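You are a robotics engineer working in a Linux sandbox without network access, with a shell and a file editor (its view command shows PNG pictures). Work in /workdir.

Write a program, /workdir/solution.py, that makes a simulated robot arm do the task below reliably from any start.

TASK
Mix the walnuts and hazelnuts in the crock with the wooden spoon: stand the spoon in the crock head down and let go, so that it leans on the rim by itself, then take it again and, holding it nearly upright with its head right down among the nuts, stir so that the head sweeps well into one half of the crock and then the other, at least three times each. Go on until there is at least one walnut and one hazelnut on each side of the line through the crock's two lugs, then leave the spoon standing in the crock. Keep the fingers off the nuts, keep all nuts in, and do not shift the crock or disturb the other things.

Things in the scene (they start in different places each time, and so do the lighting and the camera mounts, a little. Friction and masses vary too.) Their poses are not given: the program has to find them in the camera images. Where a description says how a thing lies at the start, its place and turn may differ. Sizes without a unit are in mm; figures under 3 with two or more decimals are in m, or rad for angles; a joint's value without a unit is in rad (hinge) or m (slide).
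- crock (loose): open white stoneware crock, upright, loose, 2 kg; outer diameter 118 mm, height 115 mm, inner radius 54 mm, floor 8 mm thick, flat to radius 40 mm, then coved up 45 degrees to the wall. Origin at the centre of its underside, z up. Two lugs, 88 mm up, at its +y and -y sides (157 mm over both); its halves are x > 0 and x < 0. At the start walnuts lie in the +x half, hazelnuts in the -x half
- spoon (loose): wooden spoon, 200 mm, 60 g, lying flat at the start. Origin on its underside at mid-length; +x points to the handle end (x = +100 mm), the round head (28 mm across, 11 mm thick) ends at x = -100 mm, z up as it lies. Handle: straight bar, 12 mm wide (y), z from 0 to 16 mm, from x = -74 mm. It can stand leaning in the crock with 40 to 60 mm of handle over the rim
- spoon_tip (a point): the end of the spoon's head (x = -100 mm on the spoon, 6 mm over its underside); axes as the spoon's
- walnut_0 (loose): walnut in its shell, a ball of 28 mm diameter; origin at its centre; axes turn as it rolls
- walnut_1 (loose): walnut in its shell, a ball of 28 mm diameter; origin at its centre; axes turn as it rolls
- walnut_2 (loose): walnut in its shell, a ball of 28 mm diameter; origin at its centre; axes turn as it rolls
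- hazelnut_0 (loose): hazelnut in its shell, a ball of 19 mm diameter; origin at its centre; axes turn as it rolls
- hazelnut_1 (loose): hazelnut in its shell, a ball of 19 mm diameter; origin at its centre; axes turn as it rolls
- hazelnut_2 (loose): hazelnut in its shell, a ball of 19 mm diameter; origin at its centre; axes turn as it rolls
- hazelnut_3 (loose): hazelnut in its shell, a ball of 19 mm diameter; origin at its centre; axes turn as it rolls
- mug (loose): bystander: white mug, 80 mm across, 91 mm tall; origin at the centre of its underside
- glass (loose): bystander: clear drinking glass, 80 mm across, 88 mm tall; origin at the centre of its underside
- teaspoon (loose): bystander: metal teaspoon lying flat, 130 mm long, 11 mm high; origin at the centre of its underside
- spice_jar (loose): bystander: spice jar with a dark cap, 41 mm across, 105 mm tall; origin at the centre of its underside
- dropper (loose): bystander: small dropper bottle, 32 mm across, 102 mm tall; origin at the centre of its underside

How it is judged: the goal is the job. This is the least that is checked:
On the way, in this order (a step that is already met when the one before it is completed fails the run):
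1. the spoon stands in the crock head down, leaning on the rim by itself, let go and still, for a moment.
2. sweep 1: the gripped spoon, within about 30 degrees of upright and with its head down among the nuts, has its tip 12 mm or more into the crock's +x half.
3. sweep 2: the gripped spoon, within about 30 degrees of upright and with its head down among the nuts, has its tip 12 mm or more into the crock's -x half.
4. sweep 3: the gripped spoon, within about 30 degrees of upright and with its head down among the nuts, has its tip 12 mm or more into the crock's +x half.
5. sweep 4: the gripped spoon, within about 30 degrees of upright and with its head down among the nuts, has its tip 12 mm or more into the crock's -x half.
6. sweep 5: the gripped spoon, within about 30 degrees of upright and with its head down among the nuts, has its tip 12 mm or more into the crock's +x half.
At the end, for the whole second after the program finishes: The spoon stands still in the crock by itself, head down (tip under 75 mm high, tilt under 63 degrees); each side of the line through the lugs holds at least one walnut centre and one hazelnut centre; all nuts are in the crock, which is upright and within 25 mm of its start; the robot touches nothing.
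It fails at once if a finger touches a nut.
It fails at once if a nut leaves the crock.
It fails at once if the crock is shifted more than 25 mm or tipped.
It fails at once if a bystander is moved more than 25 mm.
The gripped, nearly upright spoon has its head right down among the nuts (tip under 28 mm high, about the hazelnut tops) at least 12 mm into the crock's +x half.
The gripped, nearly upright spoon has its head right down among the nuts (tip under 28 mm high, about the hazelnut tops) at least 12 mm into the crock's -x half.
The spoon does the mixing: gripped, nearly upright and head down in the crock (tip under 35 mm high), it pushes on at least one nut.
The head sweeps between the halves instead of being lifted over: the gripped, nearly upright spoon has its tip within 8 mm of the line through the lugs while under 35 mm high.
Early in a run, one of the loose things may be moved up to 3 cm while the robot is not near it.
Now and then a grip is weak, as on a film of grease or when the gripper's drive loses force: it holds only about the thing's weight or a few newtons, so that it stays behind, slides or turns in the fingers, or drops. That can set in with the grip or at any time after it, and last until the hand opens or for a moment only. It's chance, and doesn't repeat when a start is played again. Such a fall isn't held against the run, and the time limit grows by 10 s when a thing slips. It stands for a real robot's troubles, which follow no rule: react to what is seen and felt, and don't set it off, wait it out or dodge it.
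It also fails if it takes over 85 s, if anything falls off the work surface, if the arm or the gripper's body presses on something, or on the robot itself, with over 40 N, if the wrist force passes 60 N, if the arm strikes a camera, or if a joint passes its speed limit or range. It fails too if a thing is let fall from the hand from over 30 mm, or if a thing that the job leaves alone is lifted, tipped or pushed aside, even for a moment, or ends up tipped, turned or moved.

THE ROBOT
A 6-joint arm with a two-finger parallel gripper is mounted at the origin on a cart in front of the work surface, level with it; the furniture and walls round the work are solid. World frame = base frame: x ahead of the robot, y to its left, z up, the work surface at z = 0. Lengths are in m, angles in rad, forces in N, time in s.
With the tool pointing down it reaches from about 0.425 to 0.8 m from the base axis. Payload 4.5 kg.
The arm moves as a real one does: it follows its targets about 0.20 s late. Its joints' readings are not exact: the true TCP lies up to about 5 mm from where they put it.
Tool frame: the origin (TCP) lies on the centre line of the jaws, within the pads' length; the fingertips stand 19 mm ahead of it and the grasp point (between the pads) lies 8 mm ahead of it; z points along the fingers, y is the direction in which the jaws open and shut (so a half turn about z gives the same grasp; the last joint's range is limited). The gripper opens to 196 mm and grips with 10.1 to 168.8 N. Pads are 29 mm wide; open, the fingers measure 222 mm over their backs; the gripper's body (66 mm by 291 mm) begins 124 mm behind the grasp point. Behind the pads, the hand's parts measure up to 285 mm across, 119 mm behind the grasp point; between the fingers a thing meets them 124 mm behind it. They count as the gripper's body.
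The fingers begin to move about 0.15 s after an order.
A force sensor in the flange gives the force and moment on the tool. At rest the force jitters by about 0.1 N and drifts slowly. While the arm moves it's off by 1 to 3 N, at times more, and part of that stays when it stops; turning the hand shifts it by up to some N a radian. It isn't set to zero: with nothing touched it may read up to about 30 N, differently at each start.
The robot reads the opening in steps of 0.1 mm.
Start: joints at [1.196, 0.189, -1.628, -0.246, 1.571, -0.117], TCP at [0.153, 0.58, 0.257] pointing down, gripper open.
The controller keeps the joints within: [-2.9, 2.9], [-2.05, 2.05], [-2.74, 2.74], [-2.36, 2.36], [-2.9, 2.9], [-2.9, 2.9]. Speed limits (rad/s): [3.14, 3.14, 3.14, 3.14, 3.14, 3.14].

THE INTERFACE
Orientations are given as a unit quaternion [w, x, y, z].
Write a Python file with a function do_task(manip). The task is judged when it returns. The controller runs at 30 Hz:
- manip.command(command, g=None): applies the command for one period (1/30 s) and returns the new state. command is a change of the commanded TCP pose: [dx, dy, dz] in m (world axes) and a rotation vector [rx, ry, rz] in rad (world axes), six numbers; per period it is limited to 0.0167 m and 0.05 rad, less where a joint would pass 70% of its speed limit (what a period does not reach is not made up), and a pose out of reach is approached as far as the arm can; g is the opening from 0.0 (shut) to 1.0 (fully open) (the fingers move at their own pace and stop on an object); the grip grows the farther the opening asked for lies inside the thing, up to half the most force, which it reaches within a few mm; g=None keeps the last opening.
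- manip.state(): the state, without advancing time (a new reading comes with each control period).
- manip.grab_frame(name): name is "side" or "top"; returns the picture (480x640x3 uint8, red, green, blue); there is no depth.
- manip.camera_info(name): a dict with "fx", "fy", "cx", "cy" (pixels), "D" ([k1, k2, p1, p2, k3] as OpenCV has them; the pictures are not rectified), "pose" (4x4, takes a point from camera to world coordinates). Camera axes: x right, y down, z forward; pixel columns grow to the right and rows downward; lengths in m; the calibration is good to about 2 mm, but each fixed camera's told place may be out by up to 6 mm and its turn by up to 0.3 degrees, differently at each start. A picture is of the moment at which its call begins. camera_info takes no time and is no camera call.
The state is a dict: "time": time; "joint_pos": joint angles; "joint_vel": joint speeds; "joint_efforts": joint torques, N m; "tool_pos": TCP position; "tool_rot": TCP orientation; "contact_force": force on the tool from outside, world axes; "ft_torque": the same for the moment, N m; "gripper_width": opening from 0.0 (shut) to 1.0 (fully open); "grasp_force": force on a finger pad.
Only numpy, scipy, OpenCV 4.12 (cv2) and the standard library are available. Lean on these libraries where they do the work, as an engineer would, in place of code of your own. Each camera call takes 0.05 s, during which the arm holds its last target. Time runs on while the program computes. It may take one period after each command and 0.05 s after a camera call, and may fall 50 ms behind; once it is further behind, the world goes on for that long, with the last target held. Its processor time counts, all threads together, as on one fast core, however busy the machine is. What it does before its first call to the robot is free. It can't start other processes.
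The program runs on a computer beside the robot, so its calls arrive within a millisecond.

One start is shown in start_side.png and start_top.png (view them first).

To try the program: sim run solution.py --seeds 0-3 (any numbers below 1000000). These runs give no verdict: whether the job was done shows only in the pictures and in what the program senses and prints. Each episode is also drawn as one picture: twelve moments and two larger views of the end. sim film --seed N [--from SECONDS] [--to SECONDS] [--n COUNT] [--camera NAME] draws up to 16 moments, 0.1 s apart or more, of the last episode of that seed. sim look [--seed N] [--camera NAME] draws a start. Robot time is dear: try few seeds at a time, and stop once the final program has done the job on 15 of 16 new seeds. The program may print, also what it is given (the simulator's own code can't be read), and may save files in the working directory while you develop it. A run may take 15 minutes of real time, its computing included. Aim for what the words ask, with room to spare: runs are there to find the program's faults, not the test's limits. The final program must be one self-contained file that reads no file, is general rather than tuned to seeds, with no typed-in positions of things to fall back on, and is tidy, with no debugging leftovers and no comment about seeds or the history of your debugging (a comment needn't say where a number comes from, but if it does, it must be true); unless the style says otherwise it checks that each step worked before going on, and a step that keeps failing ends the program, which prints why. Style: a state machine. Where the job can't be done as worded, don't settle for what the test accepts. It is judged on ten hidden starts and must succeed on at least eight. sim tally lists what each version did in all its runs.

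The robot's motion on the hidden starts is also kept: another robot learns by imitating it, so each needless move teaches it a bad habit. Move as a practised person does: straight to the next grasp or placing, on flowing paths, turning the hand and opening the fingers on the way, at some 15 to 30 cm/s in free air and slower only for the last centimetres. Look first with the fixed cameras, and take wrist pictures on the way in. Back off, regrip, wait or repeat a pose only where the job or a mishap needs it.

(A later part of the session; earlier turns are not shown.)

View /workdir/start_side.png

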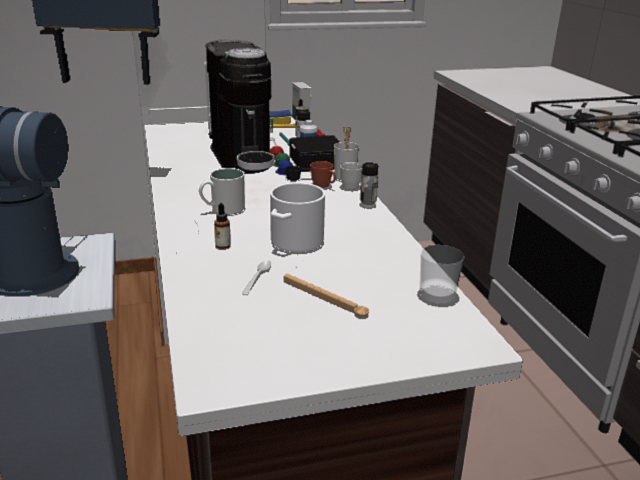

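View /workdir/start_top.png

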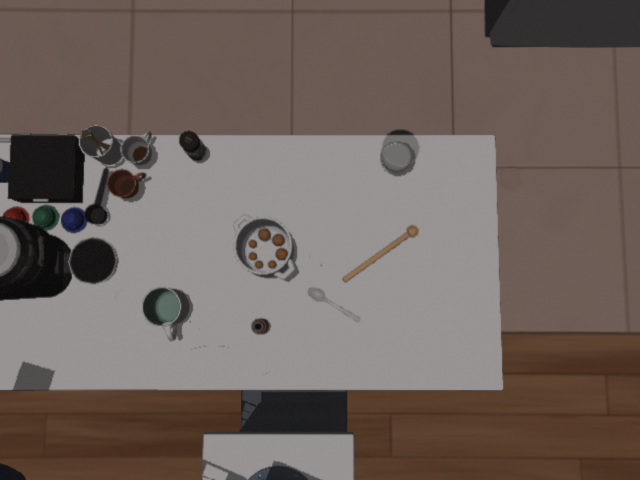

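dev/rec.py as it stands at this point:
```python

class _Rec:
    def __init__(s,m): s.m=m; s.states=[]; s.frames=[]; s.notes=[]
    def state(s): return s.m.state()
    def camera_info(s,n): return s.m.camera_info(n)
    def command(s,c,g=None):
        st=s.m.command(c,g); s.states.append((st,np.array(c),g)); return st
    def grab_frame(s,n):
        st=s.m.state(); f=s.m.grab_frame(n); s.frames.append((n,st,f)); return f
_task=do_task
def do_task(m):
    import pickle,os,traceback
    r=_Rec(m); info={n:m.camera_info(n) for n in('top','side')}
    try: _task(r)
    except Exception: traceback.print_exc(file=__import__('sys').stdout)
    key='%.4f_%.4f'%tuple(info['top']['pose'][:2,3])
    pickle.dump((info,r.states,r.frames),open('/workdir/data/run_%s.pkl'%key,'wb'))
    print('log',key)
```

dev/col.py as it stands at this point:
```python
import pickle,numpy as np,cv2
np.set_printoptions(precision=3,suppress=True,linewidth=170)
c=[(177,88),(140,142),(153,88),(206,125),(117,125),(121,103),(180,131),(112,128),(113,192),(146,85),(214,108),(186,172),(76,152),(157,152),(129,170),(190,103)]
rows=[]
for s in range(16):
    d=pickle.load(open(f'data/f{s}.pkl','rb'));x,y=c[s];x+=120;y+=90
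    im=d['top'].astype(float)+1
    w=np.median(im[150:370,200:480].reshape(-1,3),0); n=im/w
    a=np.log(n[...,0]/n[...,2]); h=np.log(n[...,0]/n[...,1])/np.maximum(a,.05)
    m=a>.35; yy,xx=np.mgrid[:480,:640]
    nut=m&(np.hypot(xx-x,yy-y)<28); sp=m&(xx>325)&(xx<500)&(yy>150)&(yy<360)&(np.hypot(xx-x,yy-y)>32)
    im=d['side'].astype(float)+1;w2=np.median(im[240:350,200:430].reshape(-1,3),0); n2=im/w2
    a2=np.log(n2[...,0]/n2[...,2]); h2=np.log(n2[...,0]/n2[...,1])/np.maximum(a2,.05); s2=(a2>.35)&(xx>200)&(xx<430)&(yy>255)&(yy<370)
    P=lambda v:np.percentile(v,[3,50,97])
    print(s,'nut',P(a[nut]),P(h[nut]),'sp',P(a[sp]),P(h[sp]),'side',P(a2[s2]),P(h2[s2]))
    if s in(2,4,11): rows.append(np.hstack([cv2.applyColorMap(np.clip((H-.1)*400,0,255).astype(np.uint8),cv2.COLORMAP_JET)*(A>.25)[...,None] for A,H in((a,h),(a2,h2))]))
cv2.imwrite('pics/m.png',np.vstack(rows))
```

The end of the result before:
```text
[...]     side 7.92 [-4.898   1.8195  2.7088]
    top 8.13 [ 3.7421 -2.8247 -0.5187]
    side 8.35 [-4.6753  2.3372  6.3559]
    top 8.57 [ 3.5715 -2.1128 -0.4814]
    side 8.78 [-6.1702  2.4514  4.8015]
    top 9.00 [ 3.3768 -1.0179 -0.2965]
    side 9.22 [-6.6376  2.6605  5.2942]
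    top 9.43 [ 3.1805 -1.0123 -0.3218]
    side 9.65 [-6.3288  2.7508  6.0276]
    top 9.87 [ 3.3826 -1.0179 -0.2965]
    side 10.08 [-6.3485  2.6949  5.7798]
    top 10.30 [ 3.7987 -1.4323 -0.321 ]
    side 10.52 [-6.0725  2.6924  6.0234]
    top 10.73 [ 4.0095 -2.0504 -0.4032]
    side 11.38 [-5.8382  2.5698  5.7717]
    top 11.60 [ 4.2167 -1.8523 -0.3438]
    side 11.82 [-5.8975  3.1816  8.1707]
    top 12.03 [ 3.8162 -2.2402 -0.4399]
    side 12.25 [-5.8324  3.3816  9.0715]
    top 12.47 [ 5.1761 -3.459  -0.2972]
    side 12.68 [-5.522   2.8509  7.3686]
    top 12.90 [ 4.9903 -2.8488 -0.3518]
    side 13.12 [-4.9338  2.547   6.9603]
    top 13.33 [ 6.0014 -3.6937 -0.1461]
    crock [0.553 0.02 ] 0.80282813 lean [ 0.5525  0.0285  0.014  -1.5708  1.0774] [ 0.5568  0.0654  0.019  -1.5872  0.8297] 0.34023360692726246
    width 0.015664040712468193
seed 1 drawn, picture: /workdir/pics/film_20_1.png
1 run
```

```bash
cd /workdir; ls -la data/run*; sim film --seed 1 --from 5 --to 14 --n 16 --camera side;  sim film --seed 1 --from 12 --to 28 --n 16 --camera top
```

View /workdir/pics/film_20_1.png

```text
-rw-r--r-- 1 agent agent 67108864 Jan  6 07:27 data/run_0.4165_-0.0825.pkl
picture: /workdir/pics/part_0_1.png
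picture: /workdir/pics/part_1_1.png
```

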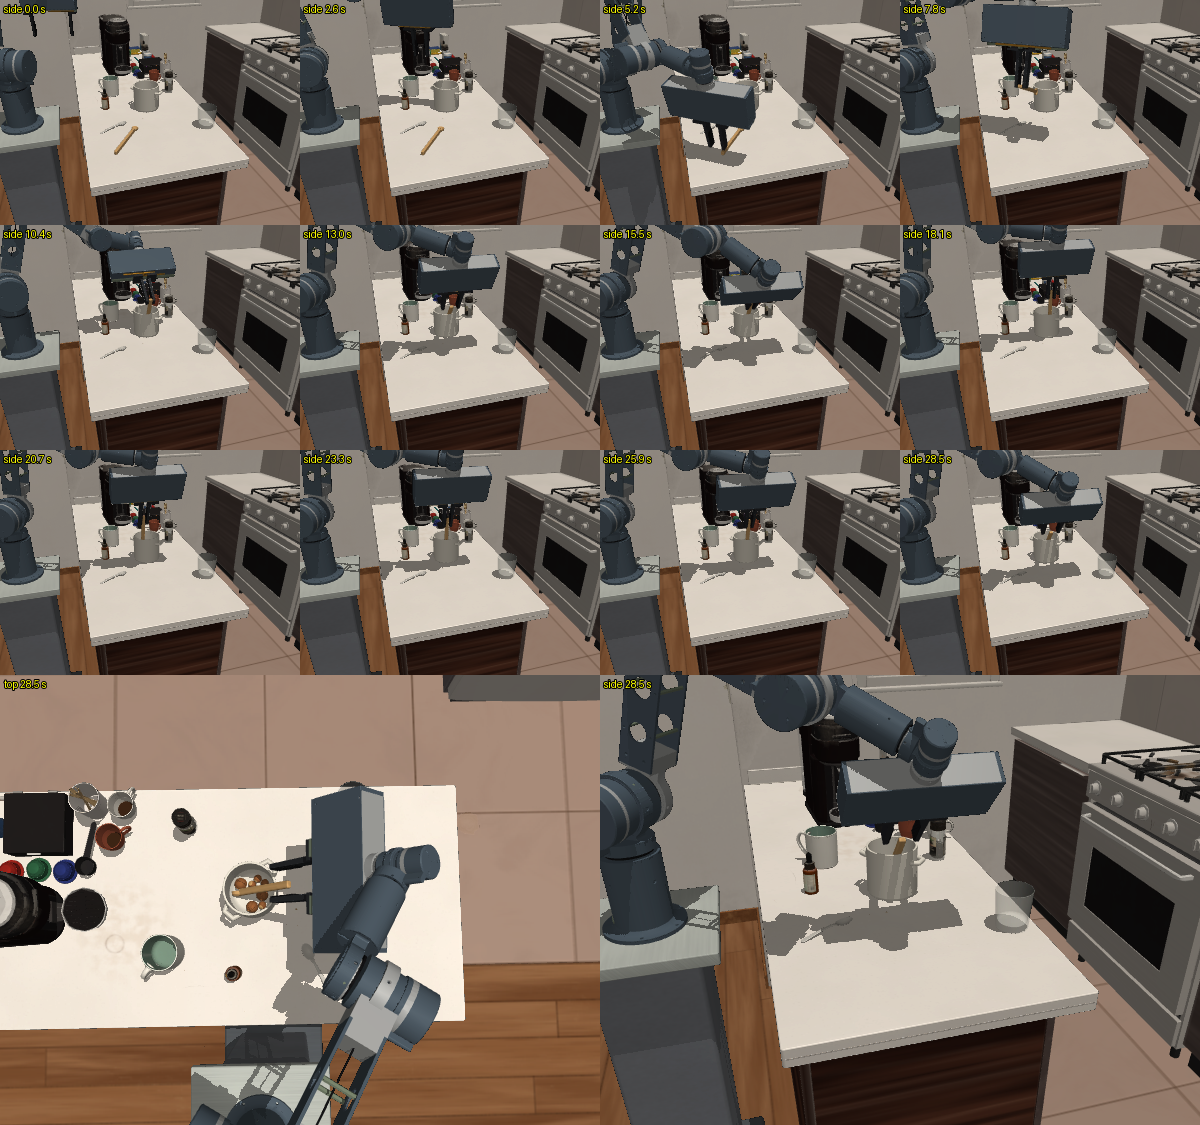

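```bash
cd /workdir; rm data/run*; cat > dev/rec.py <<'E'

class _Rec:
    def __init__(s,m): s.m=m; s.states=[]; s.frames=[]; s.notes=[]
    def state(s): return s.m.state()
    def camera_info(s,n): return s.m.camera_info(n)
    def command(s,c,g=None):
        st=s.m.command(c,g); s.states.append((st,np.array(c),g)); return st
    def grab_frame(s,n):
        st=s.m.state(); f=s.m.grab_frame(n); s.frames.append((n,st,f)); return f
_task=do_task
def do_task(m):
    import pickle,os,traceback
    r=_Rec(m); info={n:m.camera_info(n) for n in('top','side')}
    try: _task(r)
    except Exception: traceback.print_exc(file=__import__('sys').stdout)
    key='%04d'%(int(info['top']['pose'][0,3]*1e7)%10000)
    pickle.dump((info,r.states,len(r.frames)),open('/workdir/data/run_%s.pkl'%key,'wb'))
    for i in range(0,len(r.frames),50): pickle.dump(r.frames[i:i+50],open('/workdir/data/fr_%s_%d.pkl'%(key,i),'wb'))
    print('log',key)
E
cat > dev/load.py <<'E'
import pickle,numpy as np,cv2
np.set_printoptions(precision=4,suppress=True,linewidth=190)
def load(key):
    info,states,n=pickle.load(open(f'/workdir/data/run_{key}.pkl','rb'))
    fr=[f for i in range(0,n,50) for f in pickle.load(open(f'/workdir/data/fr_{key}_{i}.pkl','rb'))]
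    return info,states,fr
def tile(ims,w):
    ims=ims+[ims[0]*0]*(-len(ims)%w); return np.vstack([np.hstack(ims[i:i+w]) for i in range(0,len(ims),w)])
E
df -h /workdir | tail -1; sed -i "s/: print(n,'%.2f'.*/: pass/" dev/e1.py; cat dev/p1.py dev/p2.py dev/e1.py dev/rec.py > dev/exp.py; sim run dev/exp.py --seeds 1
```

```text
/dev/vda        252G  2.5G   79G   4% /
seed 1: ran (29.91 s, 0.14 s of it while the program computed)
  peaks (forces smoothed over 0.04 s; joint_speed as a share of its limit): {'wrist_N': 56.11, 'joint_speed': 0.36}
  printed:
    [0.547  0.0238] [ 0.4555 -0.1556  0.008  -2.1768  0.    ] 0.9517480094445119
    spoon [ 0.4607 -0.1631  0.008  -2.1768  0.    ] (array([ 0.4788, -0.1773,  0.008 , -2.1822,  0.    ]), np.float64(0.13572652096302226))
    width 0.015352834605597963 83.8070750073615
    [0.5525 0.0165] (array([0.5535, 0.0198]), np.float32(0.6024714))
    crock [0.553 0.02 ] 0.80282813 lean [ 0.5525  0.0285  0.014  -1.5708  1.0774] [ 0.5568  0.0654  0.019  -1.5872  0.8297] 0.34023360692726246
    width 0.015767776081424937
    log 5150
seed 1 drawn, picture: /workdir/pics/film_21_1.png
1 run
```

```bash
cd /workdir; cat > dev/v1.py <<'E'
import sys;sys.path.insert(0,'dev')
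from load import *
exec(open('dev/p1.py').read()+open('dev/p2.py').read())
info,states,fr=load(sys.argv[1])
for s,c,g in states[::5]:
    if s['time']>4.5: print('%.2f'%s['time'],measured_hand(s),s['contact_force'].round(1),'%.1f %.0f'%(s['gripper_width']*196,s['grasp_force']))
cam={n:Camera(info[n]) for n in info}
ims=[]
for n,s,f in fr:
    if n=='top' and s['time']>12:
        u=cam[n].project(np.array([[.55,.0,.06]]))[0].astype(int);im=cv2.resize(f[u[1]-38:u[1]+38,u[0]-45:u[0]+50,::-1],None,fx=2.5,fy=2.5,interpolation=cv2.INTER_CUBIC);im=cv2.convertScaleAbs(im,alpha=1.4)
        cv2.putText(im,'%.1f'%s['time'],(2,14),0,.5,(0,0,255));ims.append(im)
cv2.imwrite('pics/m.png',tile(ims,8))
ims=[]
for n,s,f in fr:
    if n=='side' and 4<s['time']<14:
        u=cam[n].project(s['tool_pos'][None])[0].astype(int);im=cv2.resize(cv2.getRectSubPix(f[...,::-1].copy(),(150,150),tuple(map(float,u))),None,fx=2,fy=2,interpolation=cv2.INTER_CUBIC)
        cv2.putText(im,'%.1f'%s['time'],(2,14),0,.5,(0,0,255));ims.append(im)
cv2.imwrite('pics/m2.png',tile(ims,6))
E
python3 dev/v1.py 5150
```

View /workdir/pics/m.png

View /workdir/pics/m2.png

```text
4.68 [ 0.3617 -0.3053  0.0725  0.965  -0.2081] [-1.2 -7.3 -4.2] 40.0 0
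4.90 [ 0.3613 -0.3068  0.0544  0.9649 -0.2083] [-1.8 -6.6 -3.4] 40.0 0
5.12 [ 0.3611 -0.3071  0.0394  0.9649 -0.2088] [-1.5 -6.7 -3.1] 40.0 0
5.33 [ 0.3644 -0.3096  0.0306  0.9673 -0.2093] [-9.7  0.6 46.1] 39.9 23
5.55 [ 0.3716 -0.3151  0.0294  0.9727 -0.2108] [ 11.  -12.4  52.1] 40.1 24
5.77 [ 0.3612 -0.3065  0.0164  0.9658 -0.2108] [-1.7 -6.7 -3. ] 40.0 0
5.93 [ 0.3613 -0.3067  0.0162  0.9653 -0.2106] [-1.4 -7.  -2.8] 39.1 0
6.15 [ 0.3613 -0.307   0.0163  0.9649 -0.21  ] [-2.1 -6.   2.8] 15.4 84
6.37 [ 0.3613 -0.307   0.0163  0.9649 -0.21  ] [-2.1 -6.1  2.7] 15.4 84
6.58 [ 0.3613 -0.307   0.0163  0.9649 -0.21  ] [-1.9 -6.2  2.4] 15.4 84
6.80 [ 0.36   -0.3062  0.0244  0.9632 -0.2055] [-2.4 -6.4 -8.9] 15.4 84
7.02 [ 0.3611 -0.3066  0.0646  0.9636 -0.1617] [-2.5 -7.7 -6.7] 15.4 84
7.23 [ 0.363  -0.3049  0.1168  0.9643 -0.0659] [-2.3 -8.  -6.6] 15.4 84
7.45 [ 0.3669 -0.2994  0.1699  0.9662  0.067 ] [-1.6 -6.9 -2.5] 15.4 84
7.67 [ 0.3779 -0.2867  0.2203  0.9851  0.2204] [-2.6 -9.3 -3. ] 15.4 84
7.88 [ 0.4    -0.2629  0.2623  1.0386  0.3734] [-1.1 -5.6 -2.3] 15.4 84
8.10 [ 0.4297 -0.2297  0.2912  1.1226  0.5101] [-1.3 -4.7 -0.8] 15.4 84
8.32 [ 0.4619 -0.1905  0.3084  1.2244  0.6266] [-0.4 -4.3 -1.2] 15.4 84
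8.53 [ 0.4934 -0.1478  0.3173  1.3328  0.7305] [ 0.2 -2.6 -1.1] 15.4 84
8.75 [ 0.5221 -0.1026  0.317   1.4402  0.8324] [ 2.3 -1.4  0.2] 15.4 84
8.97 [ 0.5436 -0.0619  0.299   1.5292  0.925 ] [ 1.9  1.5 -0.2] 15.4 84
9.18 [ 0.5511 -0.0447  0.272   1.566   0.9679] [ 2.2  2.9 -1.7] 15.4 84
9.40 [ 0.5525 -0.0422  0.2548  1.5692  0.9739] [ 1.6  2.2 -1.7] 15.4 84
9.62 [ 0.5528 -0.0419  0.2395  1.5694  0.9723] [ 1.5  1.9 -0.5] 15.4 84
9.83 [ 0.5527 -0.0419  0.224   1.5712  0.9649] [ 2.2  1.6 -0.8] 15.4 84
10.05 [ 0.5526 -0.0427  0.2088  1.5711  0.9535] [ 3.1  2.2 -0.2] 15.4 84
10.27 [ 0.5526 -0.0438  0.1936  1.5709  0.9342] [ 2.6  1.4 -0.4] 15.4 84
10.48 [ 0.5525 -0.0456  0.1794  1.5711  0.8985] [ 2.8  1.4 -1.3] 15.4 84
10.70 [ 0.5528 -0.0472  0.1735  1.5703  0.8736] [1.7 0.5 1.1] 15.4 84
10.92 [ 0.553  -0.0474  0.1729  1.5694  0.8693] [2.1 0.3 3. ] 15.4 84
11.13 [ 0.5523 -0.047   0.1716  1.5715  0.8667] [ 2.3  1.5 -0.4] 49.0 0
11.35 [ 0.5524 -0.0471  0.1717  1.5714  0.8665] [ 2.4  2.  -0.8] 55.0 0
11.57 [ 0.552  -0.0474  0.1706  1.5736  0.8223] [ 2.   2.5 -2.2] 55.0 0
11.78 [ 0.5517 -0.0486  0.1697  1.5709  0.656 ] [ 2.6  1.6 -1.4] 55.0 0
12.00 [ 0.5516 -0.0495  0.1686  1.5702  0.4458] [ 3.  -0.9 -1.3] 55.0 0
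12.22 [ 0.5515 -0.05    0.1672  1.5707  0.2301] [ 2.6 -1.   0. ] 55.0 0
12.43 [ 0.5516 -0.0504  0.1663  1.5713  0.0139] [ 2.  -3.2 -0.7] 55.0 0
12.65 [ 0.5518 -0.051   0.1666  1.5722 -0.2017] [ 2.1 -3.3 -1.2] 55.0 0
12.87 [ 0.5518 -0.0515  0.1658  1.5731 -0.418 ] [ 2.5 -4.5 -3.3] 55.0 0
13.08 [ 0.5518 -0.0522  0.165   1.573  -0.6254] [ 1.8 -5.1 -5.2] 55.0 0
13.30 [ 0.5521 -0.053   0.1651  1.5711 -0.7337] [ 2.2 -5.7 -6.2] 55.0 0
13.52 [ 0.5526 -0.0529  0.1657  1.5717 -0.7527] [ 2.  -5.4 -5.8] 55.0 0
13.73 [ 0.5529 -0.0525  0.1643  1.5707 -0.7747] [ 1.6 -4.7 -5.1] 55.0 0
13.95 [ 0.5534 -0.0514  0.1554  1.5634 -0.882 ] [ 1.  -5.5 -6.7] 55.0 0
14.17 [ 0.5541 -0.0507  0.1473  1.5543 -0.9791] [ 2.2 -6.3 -7.2] 55.0 0
14.38 [ 0.5549 -0.0507  0.1463  1.5551 -1.0003] [ 1.4 -6.2 -7.3] 55.0 0
14.60 [ 0.555  -0.0506  0.1462  1.5552 -1.0029] [ 1.7 -5.9 -7.5] 34.5 0
14.82 [ 0.5549 -0.0507  0.1461  1.5545 -1.0032] [ 1.1 -6.4 -6.8] 15.7 84
15.03 [ 0.5549 -0.0507  0.146   1.5546 -1.0033] [ 1.4 -6.3 -7.3] 15.8 22
15.25 [ 0.5549 -0.0506  0.1463  1.5522 -0.9972] [ 1.7 -7.1 -9.7] 15.8 22
15.52 [ 0.5547 -0.0421  0.1589  1.5567 -0.8641] [ 2.2 -6.  -6.5] 15.8 22
15.78 [ 0.5538 -0.0236  0.176   1.5652 -0.6281] [ 2.  -4.2 -6.8] 15.8 22
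16.00 [ 0.5554 -0.0077  0.1846  1.5707 -0.4671] [ 2.2 -6.2 -4. ] 15.8 22
16.27 [ 0.5548  0.0089  0.187   1.5705 -0.408 ] [ 2.5 -3.9 -5.2] 15.8 22
16.53 [ 0.5415  0.0137  0.1875  1.5707 -0.4024] [ 1.4 -4.5 -5.2] 15.8 22
16.75 [ 0.5328  0.0038  0.1877  1.5713 -0.4017] [ 2.5 -3.9 -4.5] 15.9 22
17.02 [ 0.5334 -0.0139  0.1878  1.5708 -0.4012] [ 1.8 -5.2 -4.6] 15.8 22
17.28 [ 0.5473 -0.0252  0.1875  1.5705 -0.4016] [ 2.4 -5.7 -5.1] 15.8 22
17.50 [ 0.5612 -0.0247  0.1871  1.5701 -0.4011] [ 1.7 -6.  -5.3] 15.8 22
17.77 [ 0.5735 -0.0109  0.1873  1.5706 -0.4019] [ 1.1 -5.3 -4.6] 15.8 22
18.03 [ 0.5724  0.0067  0.187   1.5708 -0.4022] [ 2.1 -4.4 -4.9] 15.8 22
18.25 [ 0.5617  0.0164  0.1874  1.5709 -0.402 ] [ 3.3 -5.1 -4.3] 15.8 22
18.52 [ 0.5444  0.0166  0.188   1.5717 -0.4026] [ 2.  -4.4 -4.1] 15.8 22
18.78 [ 0.5325  0.0028  0.1877  1.5711 -0.4022] [ 1.4 -4.6 -3.7] 15.8 22
19.00 [ 0.5324 -0.0115  0.1879  1.5709 -0.4015] [ 0.9 -4.4 -5.1] 15.8 22
19.27 [ 0.5451 -0.0242  0.1876  1.5707 -0.4018] [ 2.2 -5.8 -5.2] 15.8 22
19.53 [ 0.5622 -0.0241  0.1871  1.5699 -0.4011] [ 1.9 -6.1 -5.4] 15.8 22
19.75 [ 0.5726 -0.0135  0.1872  1.5707 -0.4016] [ 1.5 -7.1 -4.7] 15.8 22
20.02 [ 0.5734  0.0045  0.1869  1.5705 -0.4022] [ 0.5 -5.5 -3.2] 15.9 22
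20.28 [ 0.5606  0.0168  0.1875  1.5711 -0.4022] [ 1.7 -4.7 -4.3] 15.8 22
20.50 [ 0.5465  0.0178  0.1877  1.5712 -0.4029] [ 2.7 -4.2 -5.2] 15.8 22
20.77 [ 0.5332  0.0051  0.1876  1.571  -0.4018] [ 1.5 -5.3 -5. ] 15.8 22
21.03 [ 0.533  -0.0126  0.1879  1.5709 -0.4016] [ 1.8 -5.3 -5. ] 15.8 22
21.25 [ 0.5427 -0.0232  0.1877  1.5707 -0.4017] [ 0.6 -5.7 -5.5] 15.8 22
21.52 [ 0.56   -0.0252  0.1872  1.5701 -0.401 ] [ 0.9 -5.4 -4.9] 15.8 22
21.78 [ 0.573  -0.0123  0.1873  1.5706 -0.4018] [ 1.6 -5.1 -4.3] 15.8 22
22.00 [ 0.5744  0.002   0.187   1.5707 -0.4022] [ 0.9 -6.2 -3.3] 15.9 22
22.27 [ 0.5631  0.0158  0.1876  1.5712 -0.4022] [ 3.7 -5.1 -3.9] 15.8 22
22.53 [ 0.5456  0.0172  0.1879  1.5716 -0.4028] [ 1.9 -4.9 -4.4] 15.8 22
22.75 [ 0.5344  0.0075  0.1877  1.571  -0.4021] [ 2.5 -4.6 -4.6] 15.8 22
23.02 [ 0.532  -0.0103  0.1879  1.5709 -0.4015] [ 1.7 -4.6 -4.6] 15.8 22
23.28 [ 0.5436 -0.0221  0.1876  1.5709 -0.4015] [ 1.6 -5.2 -4.2] 15.8 22
23.50 [ 0.5539 -0.0179  0.1871  1.5701 -0.4013] [ 2.2 -6.5 -5.4] 15.8 22
23.77 [ 0.5548 -0.0064  0.1869  1.5707 -0.4021] [ 2.3 -5.3 -5. ] 15.8 22
23.98 [ 0.5533 -0.0042  0.1873  1.5708 -0.4019] [ 2.3 -5.2 -4.9] 15.8 22
24.25 [ 0.5531 -0.0039  0.1874  1.5707 -0.4019] [ 2.2 -5.6 -4.9] 15.8 22
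24.52 [ 0.5531 -0.0039  0.1875  1.5708 -0.4019] [ 2.1 -5.4 -5.2] 15.8 22
24.73 [ 0.5531 -0.0038  0.1875  1.5708 -0.4019] [ 2.3 -5.5 -5.1] 15.8 22
25.00 [ 0.5531 -0.0038  0.1875  1.5708 -0.4019] [ 2.2 -5.7 -5. ] 15.8 22
25.27 [ 0.553  -0.0038  0.1875  1.5708 -0.4019] [ 2.3 -5.8 -5. ] 15.8 22
25.48 [ 0.553  -0.0038  0.1875  1.5708 -0.4019] [ 2.2 -5.7 -5.2] 15.8 22
25.70 [ 0.553  -0.0055  0.1873  1.5721 -0.4196] [ 2.7 -4.4 -5.1] 15.8 22
25.92 [ 0.5531 -0.0205  0.1813  1.573  -0.5318] [ 2.6 -6.1 -3.1] 15.8 22
26.13 [ 0.553  -0.04    0.1711  1.5717 -0.6808] [ 1.5 -8.7 -5.8] 15.8 22
26.35 [ 0.5531 -0.0482  0.1666  1.5706 -0.7441] [ 2.1 -7.5 -5.3] 15.8 22
26.52 [ 0.5532 -0.049   0.1661  1.5715 -0.7532] [ 1.9 -6.6 -4.8] 15.8 22
26.73 [ 0.5532 -0.0492  0.1659  1.5714 -0.7552] [ 1.7 -6.9 -4.2] 15.8 22
26.95 [ 0.5531 -0.0493  0.1657  1.5711 -0.7555] [ 1.9 -6.8 -4.2] 15.8 22
27.17 [ 0.553  -0.0493  0.1655  1.5705 -0.7559] [ 2.  -5.8 -5.9] 29.5 0
27.38 [ 0.553  -0.0493  0.1655  1.5705 -0.7559] [ 2.2 -5.9 -6. ] 54.5 0
27.60 [ 0.553  -0.0493  0.1655  1.5705 -0.7559] [ 2.1 -5.9 -6.1] 55.0 0
27.82 [ 0.553  -0.0492  0.1655  1.5706 -0.7559] [ 2.1 -5.8 -6. ] 55.0 0
28.03 [ 0.553  -0.0493  0.1655  1.5706 -0.7559] [ 2.1 -5.9 -6. ] 55.0 0
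28.25 [ 0.553  -0.0493  0.1655  1.5705 -0.7559] [ 1.9 -5.9 -6.1] 55.0 0
28.47 [ 0.553  -0.0493  0.1655  1.5704 -0.7559] [ 2.1 -5.9 -6. ] 55.0 0
```

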